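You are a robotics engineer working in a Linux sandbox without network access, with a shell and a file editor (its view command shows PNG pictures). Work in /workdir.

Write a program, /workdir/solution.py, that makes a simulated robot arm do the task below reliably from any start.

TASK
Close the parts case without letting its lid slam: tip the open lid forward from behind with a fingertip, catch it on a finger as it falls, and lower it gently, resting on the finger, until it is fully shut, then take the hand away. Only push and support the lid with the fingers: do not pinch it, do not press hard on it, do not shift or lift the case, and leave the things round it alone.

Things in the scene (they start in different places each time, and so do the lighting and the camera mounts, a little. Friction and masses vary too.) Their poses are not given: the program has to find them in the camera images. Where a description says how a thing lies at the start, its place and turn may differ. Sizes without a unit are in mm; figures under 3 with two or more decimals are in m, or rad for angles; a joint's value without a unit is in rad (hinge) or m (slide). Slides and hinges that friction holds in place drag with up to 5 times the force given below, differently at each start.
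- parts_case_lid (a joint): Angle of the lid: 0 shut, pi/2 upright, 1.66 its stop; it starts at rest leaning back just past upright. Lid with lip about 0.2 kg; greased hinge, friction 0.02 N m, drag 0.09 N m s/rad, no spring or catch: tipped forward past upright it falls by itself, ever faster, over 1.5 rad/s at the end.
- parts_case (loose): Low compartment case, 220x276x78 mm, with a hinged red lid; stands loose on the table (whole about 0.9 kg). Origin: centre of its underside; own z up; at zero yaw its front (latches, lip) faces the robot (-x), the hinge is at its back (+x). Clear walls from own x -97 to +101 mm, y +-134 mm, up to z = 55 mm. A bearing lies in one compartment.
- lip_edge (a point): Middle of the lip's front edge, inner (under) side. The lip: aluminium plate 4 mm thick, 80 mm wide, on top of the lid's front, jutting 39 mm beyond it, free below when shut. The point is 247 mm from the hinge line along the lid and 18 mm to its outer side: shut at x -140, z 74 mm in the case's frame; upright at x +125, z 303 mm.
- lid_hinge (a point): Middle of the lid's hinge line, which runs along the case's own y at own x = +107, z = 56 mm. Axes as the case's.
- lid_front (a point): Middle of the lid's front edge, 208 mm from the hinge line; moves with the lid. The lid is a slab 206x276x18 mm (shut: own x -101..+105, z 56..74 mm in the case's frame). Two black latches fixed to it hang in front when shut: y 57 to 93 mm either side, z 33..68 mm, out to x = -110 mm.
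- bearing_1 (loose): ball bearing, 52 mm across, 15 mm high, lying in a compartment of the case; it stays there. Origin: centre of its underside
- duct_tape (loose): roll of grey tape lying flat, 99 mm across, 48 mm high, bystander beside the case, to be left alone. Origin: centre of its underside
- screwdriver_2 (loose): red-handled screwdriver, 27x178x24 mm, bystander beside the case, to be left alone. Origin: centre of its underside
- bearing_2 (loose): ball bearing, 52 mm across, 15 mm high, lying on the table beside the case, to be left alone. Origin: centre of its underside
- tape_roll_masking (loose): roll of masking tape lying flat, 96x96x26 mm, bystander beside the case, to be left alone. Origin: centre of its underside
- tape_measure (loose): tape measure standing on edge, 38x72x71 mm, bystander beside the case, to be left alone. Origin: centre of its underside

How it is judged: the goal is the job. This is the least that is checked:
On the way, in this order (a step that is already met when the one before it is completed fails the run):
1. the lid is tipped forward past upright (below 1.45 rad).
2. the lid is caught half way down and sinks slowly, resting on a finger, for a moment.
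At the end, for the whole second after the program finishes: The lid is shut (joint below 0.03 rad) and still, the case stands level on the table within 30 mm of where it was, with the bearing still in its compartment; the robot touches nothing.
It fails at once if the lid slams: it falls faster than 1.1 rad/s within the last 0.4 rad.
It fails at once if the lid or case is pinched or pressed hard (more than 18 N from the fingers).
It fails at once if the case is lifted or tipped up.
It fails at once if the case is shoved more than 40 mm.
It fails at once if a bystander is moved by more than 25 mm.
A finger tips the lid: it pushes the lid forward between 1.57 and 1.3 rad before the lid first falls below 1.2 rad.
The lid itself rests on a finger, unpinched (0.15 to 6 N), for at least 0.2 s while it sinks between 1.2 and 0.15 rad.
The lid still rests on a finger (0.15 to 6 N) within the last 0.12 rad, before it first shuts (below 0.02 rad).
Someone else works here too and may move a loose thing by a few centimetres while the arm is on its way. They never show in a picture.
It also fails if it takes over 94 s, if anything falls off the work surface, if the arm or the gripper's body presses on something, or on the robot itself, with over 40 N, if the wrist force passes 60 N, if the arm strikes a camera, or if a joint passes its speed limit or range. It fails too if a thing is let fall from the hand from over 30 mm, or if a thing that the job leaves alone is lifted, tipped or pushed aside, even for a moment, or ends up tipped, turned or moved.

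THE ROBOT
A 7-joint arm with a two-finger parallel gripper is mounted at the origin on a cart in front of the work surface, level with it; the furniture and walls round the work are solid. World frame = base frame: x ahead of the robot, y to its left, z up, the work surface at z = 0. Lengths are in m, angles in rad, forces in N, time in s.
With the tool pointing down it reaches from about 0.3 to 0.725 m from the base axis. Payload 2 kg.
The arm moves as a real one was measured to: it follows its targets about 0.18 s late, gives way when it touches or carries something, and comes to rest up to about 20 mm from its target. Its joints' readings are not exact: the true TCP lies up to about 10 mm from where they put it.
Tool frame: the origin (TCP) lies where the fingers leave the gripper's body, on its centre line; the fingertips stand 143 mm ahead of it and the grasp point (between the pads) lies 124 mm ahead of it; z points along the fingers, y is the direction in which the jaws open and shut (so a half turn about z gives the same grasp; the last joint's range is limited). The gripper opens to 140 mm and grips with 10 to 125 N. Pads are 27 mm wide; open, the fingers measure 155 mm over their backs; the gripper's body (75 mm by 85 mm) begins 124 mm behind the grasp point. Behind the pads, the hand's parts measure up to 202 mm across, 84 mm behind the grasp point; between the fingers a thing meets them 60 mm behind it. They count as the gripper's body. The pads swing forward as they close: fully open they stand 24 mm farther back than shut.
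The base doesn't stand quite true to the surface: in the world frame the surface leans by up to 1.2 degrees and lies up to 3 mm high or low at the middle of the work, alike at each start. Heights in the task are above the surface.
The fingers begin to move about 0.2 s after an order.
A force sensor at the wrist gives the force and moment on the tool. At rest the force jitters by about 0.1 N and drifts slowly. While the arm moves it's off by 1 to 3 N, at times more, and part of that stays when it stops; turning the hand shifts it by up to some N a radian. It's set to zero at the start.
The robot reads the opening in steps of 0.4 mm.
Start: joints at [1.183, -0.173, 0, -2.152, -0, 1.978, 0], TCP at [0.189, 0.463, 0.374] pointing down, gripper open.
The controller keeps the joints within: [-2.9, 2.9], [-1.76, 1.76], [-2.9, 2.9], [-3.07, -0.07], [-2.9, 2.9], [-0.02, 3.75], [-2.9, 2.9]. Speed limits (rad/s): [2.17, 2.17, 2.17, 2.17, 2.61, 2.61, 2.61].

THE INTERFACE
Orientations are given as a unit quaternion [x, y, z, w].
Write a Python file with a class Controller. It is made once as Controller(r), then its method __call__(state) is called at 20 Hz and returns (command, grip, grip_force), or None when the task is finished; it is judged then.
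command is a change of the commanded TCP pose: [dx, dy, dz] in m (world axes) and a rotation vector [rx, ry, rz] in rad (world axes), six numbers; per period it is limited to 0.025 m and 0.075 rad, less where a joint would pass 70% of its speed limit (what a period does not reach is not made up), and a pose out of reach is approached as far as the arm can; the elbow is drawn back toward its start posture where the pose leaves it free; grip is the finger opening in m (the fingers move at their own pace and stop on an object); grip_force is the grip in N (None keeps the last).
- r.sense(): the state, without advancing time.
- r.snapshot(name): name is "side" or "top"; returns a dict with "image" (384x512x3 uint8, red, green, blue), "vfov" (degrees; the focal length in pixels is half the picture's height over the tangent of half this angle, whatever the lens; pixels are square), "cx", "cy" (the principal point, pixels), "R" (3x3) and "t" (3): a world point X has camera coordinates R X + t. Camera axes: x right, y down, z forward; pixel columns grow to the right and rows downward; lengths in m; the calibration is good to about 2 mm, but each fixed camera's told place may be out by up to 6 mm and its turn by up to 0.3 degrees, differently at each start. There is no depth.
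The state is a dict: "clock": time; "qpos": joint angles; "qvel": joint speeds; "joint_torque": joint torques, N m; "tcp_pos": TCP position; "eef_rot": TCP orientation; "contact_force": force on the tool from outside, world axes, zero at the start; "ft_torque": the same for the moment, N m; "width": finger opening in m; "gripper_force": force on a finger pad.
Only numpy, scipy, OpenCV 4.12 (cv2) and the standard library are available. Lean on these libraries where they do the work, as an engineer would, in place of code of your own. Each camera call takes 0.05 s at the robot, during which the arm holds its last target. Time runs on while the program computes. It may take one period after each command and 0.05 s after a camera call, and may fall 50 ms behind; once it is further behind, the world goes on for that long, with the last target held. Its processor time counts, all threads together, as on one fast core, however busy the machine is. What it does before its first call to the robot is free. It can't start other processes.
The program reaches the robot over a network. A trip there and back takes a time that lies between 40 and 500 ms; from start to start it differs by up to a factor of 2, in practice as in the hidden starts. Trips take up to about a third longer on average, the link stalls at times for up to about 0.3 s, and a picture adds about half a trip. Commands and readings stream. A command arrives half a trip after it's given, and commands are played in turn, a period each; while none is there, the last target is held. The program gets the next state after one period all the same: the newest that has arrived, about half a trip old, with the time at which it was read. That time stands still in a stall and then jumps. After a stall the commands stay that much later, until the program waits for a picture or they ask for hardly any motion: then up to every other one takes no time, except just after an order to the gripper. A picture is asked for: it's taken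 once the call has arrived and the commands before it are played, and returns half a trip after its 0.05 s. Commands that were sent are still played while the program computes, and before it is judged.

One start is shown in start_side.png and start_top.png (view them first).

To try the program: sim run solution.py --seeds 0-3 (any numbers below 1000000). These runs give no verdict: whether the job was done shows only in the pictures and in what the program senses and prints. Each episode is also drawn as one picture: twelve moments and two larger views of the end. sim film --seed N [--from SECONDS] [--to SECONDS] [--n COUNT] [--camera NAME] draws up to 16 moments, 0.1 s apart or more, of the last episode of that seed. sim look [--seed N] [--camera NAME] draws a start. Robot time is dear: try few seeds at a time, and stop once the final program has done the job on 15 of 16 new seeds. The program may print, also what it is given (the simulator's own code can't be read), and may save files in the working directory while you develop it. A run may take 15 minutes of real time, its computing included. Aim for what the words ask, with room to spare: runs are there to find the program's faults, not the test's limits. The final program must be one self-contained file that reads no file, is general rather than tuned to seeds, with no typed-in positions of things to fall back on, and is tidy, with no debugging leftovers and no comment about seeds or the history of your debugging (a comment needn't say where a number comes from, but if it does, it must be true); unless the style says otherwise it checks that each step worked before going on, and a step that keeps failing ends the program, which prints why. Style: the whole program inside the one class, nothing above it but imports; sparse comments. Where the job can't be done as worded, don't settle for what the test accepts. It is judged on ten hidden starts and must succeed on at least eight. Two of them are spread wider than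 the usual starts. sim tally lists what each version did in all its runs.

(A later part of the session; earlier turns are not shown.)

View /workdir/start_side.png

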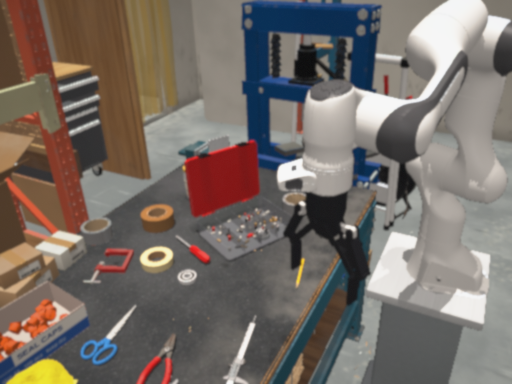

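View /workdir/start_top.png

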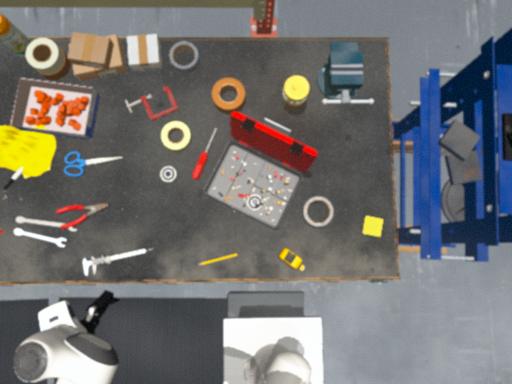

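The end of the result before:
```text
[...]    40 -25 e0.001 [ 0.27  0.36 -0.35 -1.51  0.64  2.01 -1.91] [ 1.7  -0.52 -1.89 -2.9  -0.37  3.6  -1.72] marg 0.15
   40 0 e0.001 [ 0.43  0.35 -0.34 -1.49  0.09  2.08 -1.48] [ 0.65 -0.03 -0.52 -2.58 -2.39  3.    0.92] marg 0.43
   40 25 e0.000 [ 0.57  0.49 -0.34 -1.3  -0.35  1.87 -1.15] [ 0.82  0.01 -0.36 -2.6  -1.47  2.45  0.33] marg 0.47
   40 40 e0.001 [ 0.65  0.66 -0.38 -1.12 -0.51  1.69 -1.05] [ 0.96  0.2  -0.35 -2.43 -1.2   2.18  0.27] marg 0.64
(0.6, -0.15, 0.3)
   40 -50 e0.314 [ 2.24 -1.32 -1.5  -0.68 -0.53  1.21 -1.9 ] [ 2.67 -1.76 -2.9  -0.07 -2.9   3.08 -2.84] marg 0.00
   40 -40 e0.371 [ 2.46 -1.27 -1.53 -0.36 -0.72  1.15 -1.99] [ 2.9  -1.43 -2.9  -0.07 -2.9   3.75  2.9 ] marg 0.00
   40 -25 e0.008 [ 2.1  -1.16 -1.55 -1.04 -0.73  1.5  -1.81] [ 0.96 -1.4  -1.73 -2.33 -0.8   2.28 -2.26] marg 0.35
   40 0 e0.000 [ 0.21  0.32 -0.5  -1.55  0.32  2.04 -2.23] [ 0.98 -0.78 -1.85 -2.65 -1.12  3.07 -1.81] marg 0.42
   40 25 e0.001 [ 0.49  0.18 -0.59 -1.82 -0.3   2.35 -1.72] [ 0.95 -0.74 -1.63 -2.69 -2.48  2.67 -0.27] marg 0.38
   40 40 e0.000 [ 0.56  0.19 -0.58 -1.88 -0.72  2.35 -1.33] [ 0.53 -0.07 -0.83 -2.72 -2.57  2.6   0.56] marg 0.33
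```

```bash
cd /workdir; cat > solution.py <<'E'
from collections import deque

import cv2
import numpy as np
from scipy.ndimage import map_coordinates
from scipy.optimize import least_squares
from scipy.spatial.transform import Rotation as Rot


class Controller:
    DT = 0.05
    CAMERAS = ("top", "side")
    HINGE = np.array([0.107, 0.0, 0.056])
    SLAB = np.array([(s, n, y) for s in (0.002, 0.208) for n in (0, 0.018) for y in (-0.138, 0.138)])
    LIP = (0.247, 0.018, 0.0)
    OPENING = 0.11
    TIP = np.array([0.0, -OPENING / 2, 0.130])
    PAD_HALF = 0.0135
    FIRST = np.array([0.1, 0.1, 0.003, 0.5, 0.01, 0.01, 0.04, 1.3, 1.3, 1.3, 1.3])
    AGAIN = np.array([0.05, 0.05, 1e-4, 0.3, 1e-4, 1e-4, 0.01, 0.05, 0.05, 0.05, 0.05])
    LID_ONLY = np.array([3e-4, 3e-4, 1e-4, 1e-3, 1e-4, 1e-4, 0.3, 0.05, 0.05, 0.05, 0.05])

    def __init__(self, r):
        self.r = r
        self.state = r.sense()
        self.goal = self.measured()
        self.sent = (np.array(self.state["tcp_pos"]), self.goal[1])
        self.trim = np.zeros(6)
        self.recent = deque([self.goal], maxlen=26)
        self.job = self.run()

    def __call__(self, state):
        self.state = state
        return next(self.job, None)

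    def look(self):
        views = [self.r.snapshot(name) for name in self.CAMERAS]
        for view in views:
            rgb = view["image"].astype(np.float32)
            view["red"] = rgb[..., 0] - rgb[..., 1:].max(axis=2)
            view["f"] = rgb.shape[0] / 2 / np.tan(np.radians(view["vfov"]) / 2)
        return views

    def on_lid(self, points, angle):
        c, s = np.cos(angle), np.sin(angle)
        return self.HINGE + np.asarray(points) @ np.array([[-c, 0, s], [s, 0, c], [0, 1, 0]])

    def pixels(self, views, i, fit, points):
        view = views[i]
        world = Rot.from_euler("zyx", fit[3:6]).apply(self.on_lid(points, fit[6])) + fit[:3]
        cam = world @ view["R"].T + view["t"]
        return cam[:, :2] / cam[:, 2:] * view["f"] + (view["cx"], view["cy"]) + fit[7 + 2 * i:9 + 2 * i]

    def guess(self, top):
        rgb = top["image"].astype(int)
        mask = (top["red"] > 45) & (rgb[..., 1] - rgb[..., 2] < 25)
        _, labels, stats, _ = cv2.connectedComponentsWithStats(mask.astype(np.uint8))
        eye = -top["R"].T @ top["t"]
        for k in np.argsort(-stats[1:, cv2.CC_STAT_AREA])[:6] + 1:
            v, u = np.nonzero(labels == k)
            rays = np.c_[u - top["cx"], v - top["cy"], np.full(len(u), top["f"])] @ top["R"]
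            xy = (eye + rays * (0.18 - eye[2]) / rays[:, 2:])[:, :2]
            spread, axes = np.linalg.eigh(np.cov(xy.T))
            if abs(np.sqrt(12 * spread[1]) - 0.276) < 0.07 and np.linalg.norm(xy.mean(0)) < 0.95:
                back = axes[:, 0] * np.sign(axes[0, 0])
                yield np.r_[xy.mean(0) - 0.12 * back, 0, np.arctan2(back[1], back[0]), 0, 0, 1.62, np.zeros(4)]

    def outline(self, views, i, fit, reach):
        corners = self.pixels(views, i, fit, self.SLAB)
        hull = cv2.convexHull(corners.astype(np.float32), returnPoints=False).ravel()
        points, normals = [], []
        for a, b in zip(hull, np.roll(hull, -1)):
            if np.linalg.norm(self.SLAB[a] - self.SLAB[b]) < 0.1:
                continue
            along = corners[b] - corners[a]
            length = np.linalg.norm(along)
            normal = np.array([along[1], -along[0]]) / length
            normal *= np.sign(normal @ (corners[a] - corners.mean(0)))
            edge = self.SLAB[a] + np.linspace(0.08, 0.92, max(3, int(length / 2)))[:, None] * (self.SLAB[b] - self.SLAB[a])
            edge = edge[np.abs(np.abs(edge[:, 2]) - 0.08) > 0.03]
            points.append(edge)
            normals.append(np.tile(normal, (len(edge), 1)))
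        points, normals = np.vstack(points), np.vstack(normals)
        start = self.pixels(views, i, fit, points)
        steps = np.arange(-reach - 2, reach + 2.1, 0.5)
        line = start[:, None] + steps[:, None] * normals[:, None]
        red = map_coordinates(views[i]["red"], [line[..., 1], line[..., 0]], order=1, mode="nearest")
        windows = np.lib.stride_tricks.sliding_window_view(red, 9, axis=1)
        best = np.argmax(windows[..., 0] - windows[..., -1] - 2 * np.maximum(windows[..., -1], 0), axis=1)
        window = windows[np.arange(len(best)), best]
        inside, outside = window[:, :1], window[:, -1:]
        share = np.clip((window - outside) / np.maximum(inside - outside, 1), 0, 1)
        offset = steps[best] + 0.5 * (share.sum(axis=1) - 0.5)
        found = ((inside - outside > 40) & (outside < 0.4 * inside)).ravel()
        return points[found], normals[found], (start + offset[:, None] * normals)[found]

    def refine(self, views, start, freedom, reaches=(16, 10, 6, 3, 2)):
        fit = start
        for reach in reaches:
            edges = [self.outline(views, i, fit, reach) for i in range(len(views))]

            def misses(x):
                return np.concatenate([((self.pixels(views, i, x, points) - seen) * normals).sum(axis=1)
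                                       for i, (points, normals, seen) in enumerate(edges)])

            def cost(x):
                e = misses(x) / (reach / 4)
                return np.r_[np.sign(e) * np.sqrt(np.log1p(e ** 2)) * reach / 4, (x - start) / freedom]

            fit = least_squares(cost, fit, x_scale=freedom, max_nfev=10, ftol=1e-3).x
        return fit, int(np.sum(np.abs(misses(fit)) < 0.8))

    def measured(self):
        turn = Rot.from_quat(self.state["eef_rot"])
        return self.state["tcp_pos"] + turn.apply(self.TIP), turn

    def step(self, pose, gain=0.7):
        self.goal = pose
        self.recent.append(pose)
        tip, turn = self.measured()
        near = min(self.recent, key=lambda past: np.linalg.norm(past[0] - tip))
        self.error = np.r_[near[0] - tip, (near[1] * turn.inv()).as_rotvec()]
        self.trim += gain * self.DT * np.clip(self.error, -0.02, 0.02)
        turn = Rot.from_rotvec(self.trim[3:]) * pose[1]
        tcp = pose[0] + self.trim[:3] - turn.apply(self.TIP)
        command = np.r_[tcp - self.sent[0], (turn * self.sent[1].inv()).as_rotvec()]
        self.sent = (tcp, turn)
        return command, self.OPENING, 20.0

    def follow(self, path, seconds, gain=0.7):
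        for t in np.linspace(0, 1, int(seconds / self.DT) + 2)[1:]:
            yield self.step(path(t * t * (3 - 2 * t)), gain)

    def move(self, pose, speed, gain=0.7):
        tip, turn = self.goal
        swing = (pose[1] * turn.inv()).as_rotvec()
        seconds = max(np.linalg.norm(pose[0] - tip) / speed, np.linalg.norm(swing) / 0.5, 0.5)
        yield from self.follow(lambda t: (tip + t * (pose[0] - tip), Rot.from_rotvec(t * swing) * turn), seconds, gain)

    def settle(self, tolerance=0.002, seconds=4.0):
        for k in range(int(seconds / self.DT)):
            yield self.step(self.goal)
            if k > 10 and np.linalg.norm(self.measured()[0] - self.goal[0]) < tolerance:
                return

    def cradle(self, angle, shift=(0, 0, 0)):
        slope = np.interp(angle, [0.0, 0.8], [self.slope, np.radians(12)])
        lean = np.interp(angle, [0.15, 0.9], [self.lean, 0.0])
        depth = np.interp(angle, [0.0, 0.6, 1.0, 1.25], [0.030, 0.036, 0.034, 0.045])
        turn = Rot.from_euler("y", -slope) * Rot.from_euler("x", -lean) * Rot.from_matrix([[0, 1, 0], [1, 0, 0], [0, 0, -1]])
        reach = (depth - self.PAD_HALF * abs(np.sin(lean))) / np.cos(lean)
        tip = self.on_lid(self.LIP, angle) + turn.apply([0, 0, reach]) + shift
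        case = Rot.from_euler("zyx", self.fit[3:6])
        return self.fit[:3] + case.apply(tip), case * turn

    def run(self):
        views = self.look()
        self.fit, n = max((self.refine(views, g, self.FIRST) for g in self.guess(views[0])), key=lambda f: f[1])
        print("first", self.fit.round(3), n)
        self.slope, self.lean = np.radians(40), np.radians(35)
        a0 = 1.25
        yield from self.move((self.goal[0] + (0.03, -0.02, 0.1), self.goal[1]), 0.15, 0)
        yield from self.move(self.cradle(a0, (0, 0, 0.10)), 0.18, 0)
        yield from self.settle(0.004)
        self.fit, n = self.refine(self.look(), self.fit, self.AGAIN)
        print("again", self.fit.round(3), n, self.state["clock"])
        yield from self.move(self.cradle(a0, (0, 0, 0.10)), 0.08)
        yield from self.move(self.cradle(a0), 0.05)
        yield from self.settle()
        f, n = self.refine(self.look(), self.fit, self.AGAIN)
        print("down", f.round(3), n, self.state["clock"])
        for a1 in (0.7, 0.25, -0.04):
            yield from self.follow(lambda t: self.cradle(a0 + t * (a1 - a0)), (a0 - a1) / 0.09)
            yield from self.settle()
            a0 = a1
            g = self.fit.copy()
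            g[6] = max(a1, 0)
            f, n = self.refine(self.look(), g, self.LID_ONLY)
            print("lid", a1, f.round(3), n, self.state["clock"])
        yield from self.move(self.cradle(a0, (-0.02, 0, 0)), 0.02)
        tip, turn = self.goal
        yield from self.move((tip - turn.apply([0, 0, 0.12]), turn), 0.06)
        yield from self.settle(0.005)
        f, n = self.refine(self.look(), g, self.LID_ONLY)
        print("end", f.round(3), n, self.state["clock"])
E
cat > wrap.txt <<'E'

import pickle as _pk
_Base = Controller
class Controller(_Base):
    def __init__(s, r):
        s.log=[]; s.pics=[]; s.key=None
        super().__init__(r)
    def look(s):
        v=super().look()
        s.pics.append((s.state,[{k:x for k,x in w.items() if k!='red'} for w in v],getattr(s,'fit',None)))
        if s.key is None: s.key='%05d'%(int(abs(v[0]['t'][0])*1e7)%100000); print('KEY',s.key)
        return v
    def __call__(s, st):
        o=super().__call__(st)
        s.log.append(dict(st,goal=s.goal[0],gq=s.goal[1].as_quat(),tip=s.measured()[0],trim=s.trim.copy(),err=getattr(s,'error',np.zeros(6)),sp=s.sent[0],sq=s.sent[1].as_quat()))
        if o is None: _pk.dump(dict(log=s.log,pics=s.pics,fit=getattr(s,'fit',None)),open('/workdir/data/tmp%s.pkl'%s.key,'wb'))
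        return o
E
cat > go.sh <<'E'
cd /workdir; cat solution.py wrap.txt > dev.py; sim run dev.py --seeds $1 > o.txt; awk '/^seed/{s=$2+0} /KEY/{printf "mv data/tmp%s.pkl data/run%d.pkl\n",$2,s}' o.txt | sh; grep -v KEY o.txt
E
python - <<'E'
from scipy.spatial.transform import Rotation as Rot
import numpy as np
print((Rot.from_euler("y", -.7) * Rot.from_euler("x", -.6) * Rot.from_matrix([[0, 1, 0], [1, 0, 0], [0, 0, -1]])).as_matrix())
E
time sh go.sh 3-4
```

```text
[[ 3.63752668e-01  7.64842187e-01  5.31695801e-01]
 [ 8.25335615e-01  1.38777878e-16 -5.64642473e-01]
 [-4.31862384e-01  6.44217687e-01 -6.31251497e-01]]
seed 3: ran (48.23 s)
  peaks (forces smoothed over 0.04 s; joint_speed as a share of its limit): {'wrist_N': 2.16, 'joint_speed': 0.68}
  printed:
    first [ 4.810e-01 -3.300e-02 -0.000e+00 -2.000e-02 -1.000e-03  3.000e-03
      1.599e+00 -5.550e-01  3.720e-01 -1.880e-01 -6.410e-01] 120
    again [ 4.81e-01 -3.30e-02 -0.00e+00 -2.20e-02 -1.00e-03  3.00e-03  1.60e+00
     -5.56e-01  3.73e-01 -1.88e-01 -6.41e-01] 97 7.4333
    down [ 4.810e-01 -3.300e-02 -0.000e+00 -2.200e-02 -1.000e-03  3.000e-03
      1.598e+00 -5.570e-01  3.710e-01 -1.850e-01 -6.410e-01] 95 13.5917
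    lid 0.7 [ 0.481 -0.033 -0.    -0.022 -0.001  0.003  0.711 -0.575  0.385 -0.195
     -0.654] 80 21.7833
    lid 0.25 [ 0.481 -0.033 -0.    -0.022 -0.001  0.003  0.232 -0.588  0.383 -0.186
     -0.642] 121 31.6167
    lid -0.04 [ 0.481 -0.033 -0.    -0.022 -0.001  0.003 -0.014 -0.591  0.381 -0.186
     -0.635] 119 38.0833
    end [ 0.481 -0.033 -0.    -0.022 -0.001  0.003 -0.02  -0.591  0.379 -0.186
     -0.635] 134 45.5167
seed 4: ran (50.32 s, 0.05 s of it while the program computed)
  peaks (forces smoothed over 0.04 s; joint_speed as a share of its limit): {'wrist_N': 2.6, 'joint_speed': 0.23}
  printed:
    first [ 0.55   0.112 -0.003 -0.123  0.002  0.005  1.614 -0.227  1.02  -1.244
      0.685] 133
    again [ 0.551  0.112 -0.003 -0.122  0.002  0.005  1.612 -0.228  1.019 -1.244
      0.686] 95 9.1
    down [ 0.551  0.112 -0.003 -0.122  0.002  0.005  1.61  -0.228  1.021 -1.245
      0.685] 95 15.2833
    lid 0.7 [ 0.551  0.112 -0.003 -0.122  0.002  0.005  0.673 -0.237  1.031 -1.248
      0.678] 30 23.3917
    lid 0.25 [ 0.551  0.112 -0.003 -0.122  0.002  0.005  0.169 -0.241  1.005 -1.251
      0.685] 66 32.8583
    lid -0.04 [ 0.551  0.112 -0.003 -0.122  0.002  0.005 -0.023 -0.241  1.005 -1.252
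      0.685] 54 40.7167
    end [ 0.551  0.112 -0.003 -0.122  0.002  0.005 -0.023 -0.241  1.004 -1.252
      0.687] 54 47.4
seed 3 drawn, picture: /workdir/pics/film_26_3.png
seed 4 drawn, picture: /workdir/pics/film_26_4.png
2 run

real	2m14.696s
user	0m0.088s
sys	0m0.044s
```

View /workdir/pics/film_26_3.png

```bash
cd /workdir; cat > an.py <<'E'
import pickle,sys,numpy as np,cv2
np.set_printoptions(precision=2,suppress=True,linewidth=220)
d=pickle.load(open(f'data/run{sys.argv[1]}.pkl','rb'));L=d['log']
for l in L[::int(sys.argv[2])]:
    print('%5.1f'%l['clock'],(l['tip']*1e3).round(),'err',(l['err']*1e3).round(),'trim',(l['trim']*1e3).round(),'F',l['contact_force'].round(1),l['qpos'],'%.3f'%l['width'])
E
python an.py 3 15
cat > pv.py <<'E'
import pickle,sys,numpy as np,cv2
rows=[]
for s in sys.argv[1:]:
  d=pickle.load(open(f'data/run{s}.pkl','rb'))
  for i,(x0,y0) in enumerate(((170,80),(160,90))):
    rows.append(np.hstack([cv2.resize(p[1][i]['image'][y0:y0+200,x0:x0+170,::-1],None,fx=2,fy=2,interpolation=cv2.INTER_CUBIC) for p in d['pics'][-6:]]))
cv2.imwrite('o.png',np.vstack(rows))
E
python pv.py 3 4
```

View /workdir/o.png

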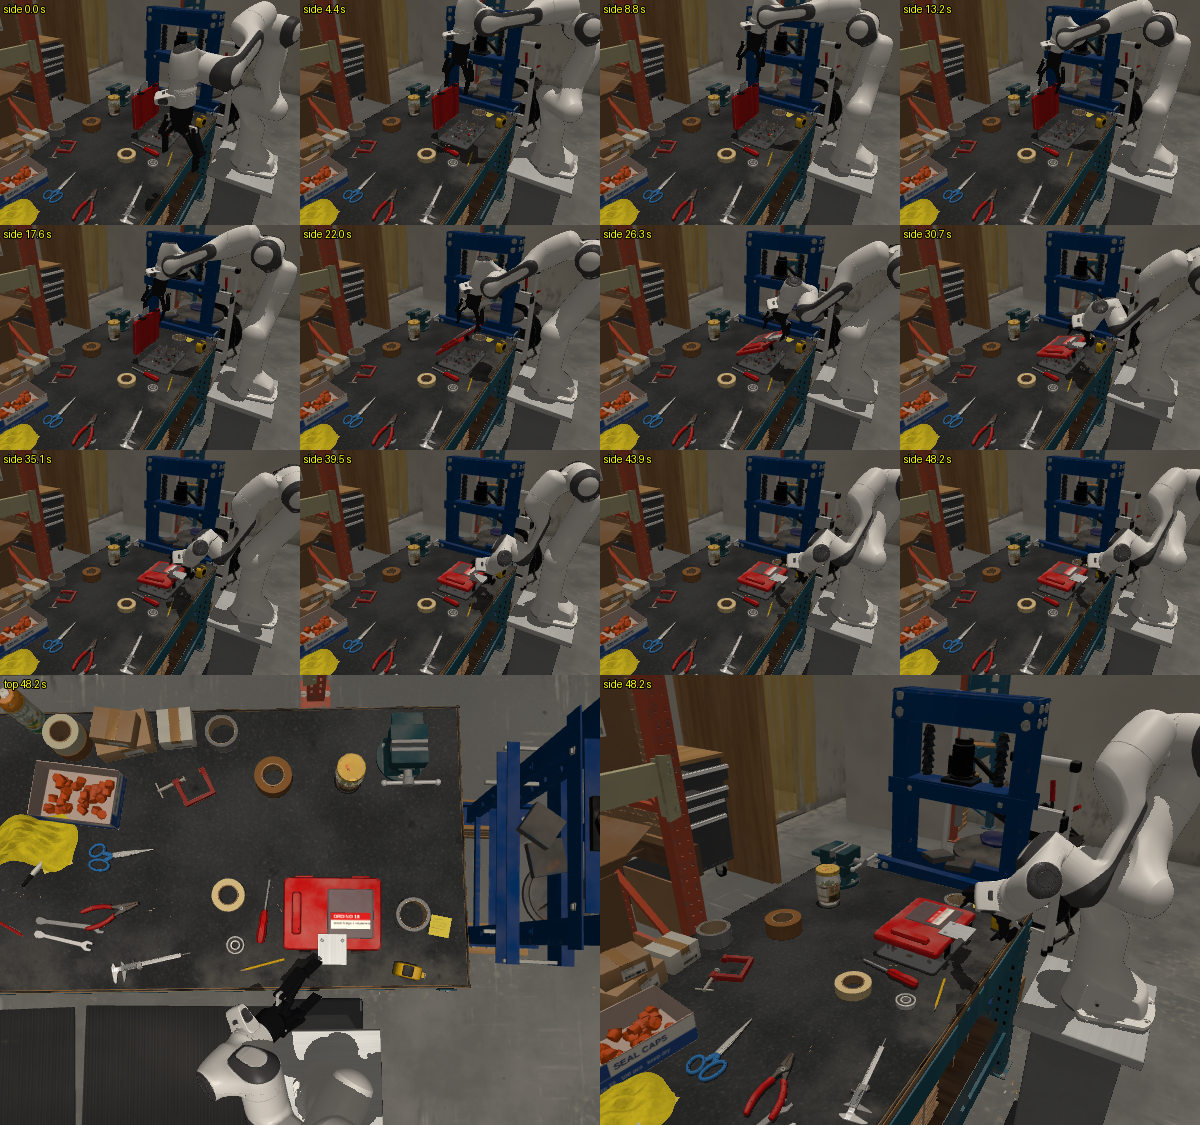

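```text
  0.0 [138. 483. 242.] err [0. 0. 0. 0. 0. 0.] trim [0. 0. 0. 0. 0. 0.] F [0. 0. 0.] [ 1.18 -0.17 -0.   -2.15  0.    1.98  0.  ] 0.140
  1.8 [141. 483. 250.] err [-2. -2. -3. -2.  0.  5.] trim [0. 0. 0. 0. 0. 0.] F [-0.1 -0.2 -1.3] [ 1.18 -0.17 -0.   -2.14 -0.    1.96 -0.  ] 0.110
  2.5 [169. 466. 340.] err [ -1.  -3.   1. -16.  -1.  10.] trim [0. 0. 0. 0. 0. 0.] F [-0.6  0.  -0.6] [ 1.15 -0.22 -0.04 -1.96 -0.    1.75 -0.06] 0.110
  3.2 [234. 391. 342.] err [-10.  -4.   1.  -6.  -3.  10.] trim [0. 0. 0. 0. 0. 0.] F [ 0.1 -0.5 -0.3] [ 1.06 -0.31 -0.11 -2.03 -0.06  1.74 -0.26] 0.110
  4.0 [338. 235. 347.] err [  2.  -5.  -0.   3. -24.  22.] trim [0. 0. 0. 0. 0. 0.] F [ 0.3 -0.8  0.3] [ 0.89 -0.42 -0.27 -2.11 -0.17  1.75 -0.67] 0.110
  4.8 [445.  75. 347.] err [  3.   9.   3. -11.  -9.   6.] trim [0. 0. 0. 0. 0. 0.] F [ 0.2  0.  -0.4] [ 0.67 -0.37 -0.43 -2.07 -0.2   1.87 -1.16] 0.110
  5.5 [516. -23. 348.] err [  6.   6.   4.   2. -14.   7.] trim [ 2.  1.  1.  0. -3.  2.] F [-0.  -0.1 -0.1] [ 0.49 -0.19 -0.49 -1.91 -0.1   1.93 -1.5 ] 0.110
  6.2 [529. -33. 349.] err [  5.   1.   2.   3. -15.   6.] trim [  5.   3.   3.   2. -12.   6.] F [-0.3 -0.  -0.1] [ 0.37 -0.14 -0.4  -1.87 -0.06  1.93 -1.56] 0.110
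  7.0 [532. -32. 351.] err [ 5. -3.  1.  3. -9.  5.] trim [  8.   2.   3.   3. -18.   9.] F [-0.3  0.1 -0.3] [ 0.28 -0.14 -0.32 -1.87 -0.04  1.94 -1.57] 0.110
  9.0 [535. -34. 352.] err [ 1. -1.  0.  1. -2.  1.] trim [  9.   1.   4.   4. -21.  11.] F [-0.1 -0.2 -0.3] [ 0.17 -0.13 -0.22 -1.86 -0.02  1.94 -1.59] 0.110
  9.7 [536. -35. 352.] err [ 1. -0.  0.  1. -1.  2.] trim [ 10.   0.   4.   5. -22.  12.] F [-0.3 -0.1 -0.2] [ 0.14 -0.13 -0.19 -1.86 -0.02  1.94 -1.6 ] 0.110
 10.5 [542. -36. 331.] err [-5.  0. -0.  2. -1.  0.] trim [  9.   0.   4.   6. -22.  12.] F [-0.4 -0.1 -0.2] [ 0.09 -0.11 -0.15 -1.9  -0.01  2.   -1.6 ] 0.110
 11.2 [540. -36. 278.] err [-3.  0.  1.  1. -2. -1.] trim [  6.   1.   4.   7. -23.  12.] F [-0.2  0.1  0.2] [ 0.06 -0.1  -0.12 -2.02 -0.    2.13 -1.61] 0.110
 11.9 [537. -35. 255.] err [-1. -0.  0. -0. -2. -1.] trim [  5.   1.   4.   7. -23.  11.] F [ 0.  -0.  -0.4] [ 0.04 -0.1  -0.1  -2.08  0.    2.19 -1.62] 0.110
 12.7 [537. -35. 255.] err [-1.  0. -4. -0. -1. -0.] trim [  5.   1.   3.   7. -24.  11.] F [-0.1 -0.  -0.2] [ 0.02 -0.1  -0.08 -2.08  0.01  2.19 -1.62] 0.110
 13.4 [537. -35. 254.] err [-1. -0. -2. -0. -1. -0.] trim [  5.   1.   1.   7. -25.  11.] F [ 0.  -0.  -0.3] [ 0.   -0.1  -0.07 -2.08  0.01  2.19 -1.62] 0.110
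 15.5 [537. -35. 252.] err [-0. -0. -1. -0. -0. -0.] trim [  4.   1.   1.   7. -25.  11.] F [-0.1  0.1 -0.2] [-0.01 -0.1  -0.06 -2.09  0.01  2.2  -1.62] 0.110
 16.2 [535. -36. 249.] err [ 0.  0.  2. -0. -3. -0.] trim [  4.   1.   1.   6. -25.  11.] F [ 0.1 -0.1 -0.1] [-0.02 -0.1  -0.05 -2.09  0.01  2.2  -1.62] 0.110
 16.9 [522. -35. 248.] err [-0.  0.  2. -1. -4. -0.] trim [  4.   1.   3.   6. -28.  11.] F [-0.2  0.3  0. ] [-0.02 -0.14 -0.04 -2.14  0.01  2.21 -1.62] 0.110
 17.7 [504. -34. 247.] err [ 0. -0.  0. -2.  3. -0.] trim [  4.   1.   3.   5. -28.  11.] F [ 0.8 -0.2  0.8] [-0.03 -0.2  -0.04 -2.21  0.01  2.22 -1.62] 0.110
 18.4 [482. -34. 241.] err [ 1. -1.  0. -3.  1. -1.] trim [  4.   0.   3.   4. -27.  10.] F [ 0.1 -0.1  0.4] [-0.03 -0.26 -0.04 -2.28  0.01  2.24 -1.62] 0.110
 19.2 [459. -32. 227.] err [-1. -2.  1. -3. -1. -2.] trim [  4.   0.   4.   2. -28.  10.] F [ 0.4 -0.5 -0. ] [-0.04 -0.31 -0.03 -2.38  0.01  2.27 -1.63] 0.110
 19.9 [442. -29. 215.] err [  0.  -6.   2. -12.  -1. -16.] trim [  4.  -2.   5.  -3. -28.   3.] F [0.1 0.2 0.2] [-0.06 -0.36  0.02 -2.45 -0.04  2.3  -1.58] 0.110
 20.7 [428. -34. 204.] err [ -0.  -3.   1. -11.   4.  -8.] trim [  3.  -5.   6. -10. -25.  -3.] F [-0.3 -0.4 -0.3] [-0.08 -0.42  0.06 -2.55 -0.11  2.37 -1.49] 0.110
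 21.4 [421. -37. 199.] err [ 0. -1. -0. -9. -1. -2.] trim [  3.  -6.   6. -15. -25.  -5.] F [ 0.   0.1 -0.2] [-0.09 -0.45  0.09 -2.59 -0.16  2.4  -1.44] 0.110
 23.5 [420. -38. 198.] err [ -0.  -0.  -1. -10.  -8.   1.] trim [  4.  -6.   5. -19. -27.  -5.] F [-0.3  0.6 -0.2] [-0.09 -0.46  0.09 -2.6  -0.17  2.4  -1.42] 0.110
 24.2 [417. -39. 195.] err [ 0.  0. -0. -3. -6.  1.] trim [  4.  -6.   5. -22. -31.  -4.] F [-0.6  0.3  0.2] [-0.09 -0.47  0.1  -2.62 -0.2   2.41 -1.4 ] 0.110
 25.0 [409. -40. 183.] err [-0. -0.  0. -1. -6.  1.] trim [  4.  -6.   5. -23. -34.  -4.] F [-0.7  0.6  0.1] [-0.12 -0.51  0.15 -2.7  -0.26  2.47 -1.31] 0.110
 25.8 [396. -41. 167.] err [-1. -1.  0. -5. -6.  0.] trim [  3.  -6.   5. -25. -37.  -4.] F [-0.2  0.2 -0.2] [-0.16 -0.57  0.23 -2.8  -0.36  2.55 -1.16] 0.110
 26.5 [383. -43. 148.] err [ 0. -1.  1. -4. -4.  2.] trim [  3.  -7.   5. -28. -40.  -3.] F [-0.5  0.  -0.7] [-0.22 -0.62  0.35 -2.9  -0.47  2.63 -0.98] 0.110
 27.3 [372. -45. 130.] err [ 1. -0. -0. -3. -2.  3.] trim [  3.  -7.   5. -30. -42.  -2.] F [-0.6  0.3 -0.9] [-0.29 -0.66  0.49 -2.97 -0.59  2.68 -0.77] 0.110
 28.0 [366. -47. 116.] err [ 1.  1. -1. -0.  2.  3.] trim [  4.  -7.   5. -31. -42.  -0.] F [-0.3  0.2 -1.1] [-0.34 -0.67  0.6  -3.   -0.69  2.7  -0.58] 0.110
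 28.8 [365. -48. 112.] err [ 1.  2. -0. 11. 15.  6.] trim [  5.  -6.   5. -29. -37.   2.] F [-0.8  1.2 -0.6] [-0.35 -0.67  0.64 -3.01 -0.74  2.71 -0.5 ] 0.110
 29.5 [366. -50. 113.] err [ 0.  4. -1. 20. 20.  3.] trim [  5.  -5.   5. -20. -27.   5.] F [-0.9  1.5 -0.7] [-0.35 -0.66  0.63 -3.01 -0.78  2.71 -0.47] 0.110
 30.2 [365. -51. 111.] err [ 1.  5.  1.  7. 13. -3.] trim [  6.  -2.   4. -12. -19.   5.] F [-1.  -0.5 -0.4] [-0.33 -0.65  0.58 -3.01 -0.81  2.71 -0.47] 0.110
 31.0 [365. -48. 110.] err [ 1.  2.  2. -3.  6. -7.] trim [  6.  -0.   5. -12. -14.   1.] F [-0.7 -0.8 -0.5] [-0.29 -0.64  0.54 -3.   -0.82  2.7  -0.47] 0.110
 33.0 [365. -47. 111.] err [ 1.  0.  1. -5. -5. -2.] trim [  7.   0.   6. -14. -13.  -1.] F [-1.1 -1.  -0.8] [-0.24 -0.61  0.49 -2.98 -0.86  2.65 -0.44] 0.110
 33.8 [365. -47. 110.] err [ 1.  0. -0. -5. -3. -2.] trim [  7.   0.   6. -17. -17.  -3.] F [-1.1 -0.6 -0.4] [-0.24 -0.6   0.49 -2.98 -0.89  2.65 -0.41] 0.110
 34.5 [360. -45.  97.] err [ 1. -2.  0. -9. -0. -1.] trim [  7.  -0.   6. -22. -18.  -3.] F [-0.4  0.  -0.7] [-0.23 -0.56  0.55 -2.98 -1.01  2.61 -0.21] 0.110
 35.3 [357. -44.  75.] err [ 0. -3.  0. -4. -6.  3.] trim [  8.  -2.   6. -25. -19.  -3.] F [-2.   0.3 -0.6] [-0.23 -0.48  0.59 -2.98 -1.19  2.57  0.06] 0.110
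 36.0 [356. -45.  57.] err [-1. -2. -0.  4. -2.  2.] trim [  8.  -3.   6. -28. -23.  -1.] F [ 0.1  0.3 -0.1] [-0.21 -0.39  0.6  -2.99 -1.38  2.51  0.29] 0.110
 36.7 [354. -47.  49.] err [ 0.  1. -0.  9.  2.  2.] trim [  7.  -3.   6. -23. -21.   0.] F [-0.   0.  -0.1] [-0.12 -0.34  0.51 -2.98 -1.44  2.46  0.35] 0.110
 37.5 [354. -47.  49.] err [ 0.  0. -3.  3.  1.  1.] trim [  8.  -3.   5. -20. -20.   1.] F [ 0.2 -0.1 -0. ] [-0.03 -0.33  0.41 -2.98 -1.46  2.44  0.35] 0.110
 39.5 [354. -46.  47.] err [-0. -0. -1. -1. -1.  0.] trim [  8.  -3.   4. -19. -20.   1.] F [ 0.1 -0.1 -0.1] [ 0.07 -0.31  0.3  -2.98 -1.48  2.41  0.36] 0.110
 40.2 [354. -44.  47.] err [-0. -2. -1. -0. -0. -3.] trim [  8.  -3.   4. -19. -21.   1.] F [ 0.1  0.3 -0.1] [ 0.1  -0.31  0.28 -2.98 -1.48  2.4   0.36] 0.110
 41.0 [342. -44.  43.] err [ -0.  -2.   3.   4.  -4. -12.] trim [  8.  -4.   5. -18. -23.  -3.] F [ 0.1 -0.3 -0. ] [ 0.16 -0.32  0.25 -3.01 -1.48  2.39  0.38] 0.110
 41.7 [329. -28.  70.] err [-9. -2. -5. 11. 23. 10.] trim [  5.  -7.   5. -17. -19.  -3.] F [-0.6 -0.5 -1. ] [ 0.4  -0.45  0.13 -3.05 -1.31  2.27  0.29] 0.110
 42.4 [294.   7. 106.] err [-6.  0. -2.  3. 19.  8.] trim [  1.  -7.   2. -11.  -9.   1.] F [0.1 0.1 0.1] [ 0.98 -0.64 -0.21 -3.06 -1.14  1.92  0.23] 0.110
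 43.2 [279.  20. 118.] err [-1. -1. -2. -5. 13.  1.] trim [ -1.  -8.   1. -13.  -1.   3.] F [ 0.  -0.2 -0.1] [ 1.03 -0.7  -0.17 -3.06 -1.05  1.86  0.2 ] 0.110
 44.0 [278.  19. 118.] err [-5.  5.  4. -2.  7. -2.] trim [ -3.  -6.   3. -14.   4.   2.] F [-0.1 -0.1 -0.1] [ 1.03 -0.7  -0.17 -3.06 -1.05  1.86  0.2 ] 0.110
 44.7 [274.  20. 117.] err [-1.  4.  5. -2. -1. -1.] trim [ -5.  -3.   5. -15.   6.   2.] F [ 0.  -0.  -0.2] [ 1.05 -0.71 -0.17 -3.06 -1.03  1.85  0.19] 0.110
 45.5 [272.  21. 118.] err [ 1.  3.  4. -3. -3. -1.] trim [ -4.  -2.   8. -16.   4.   1.] F [-0.  -0.  -0.2] [ 1.05 -0.71 -0.16 -3.06 -1.02  1.85  0.19] 0.110
```

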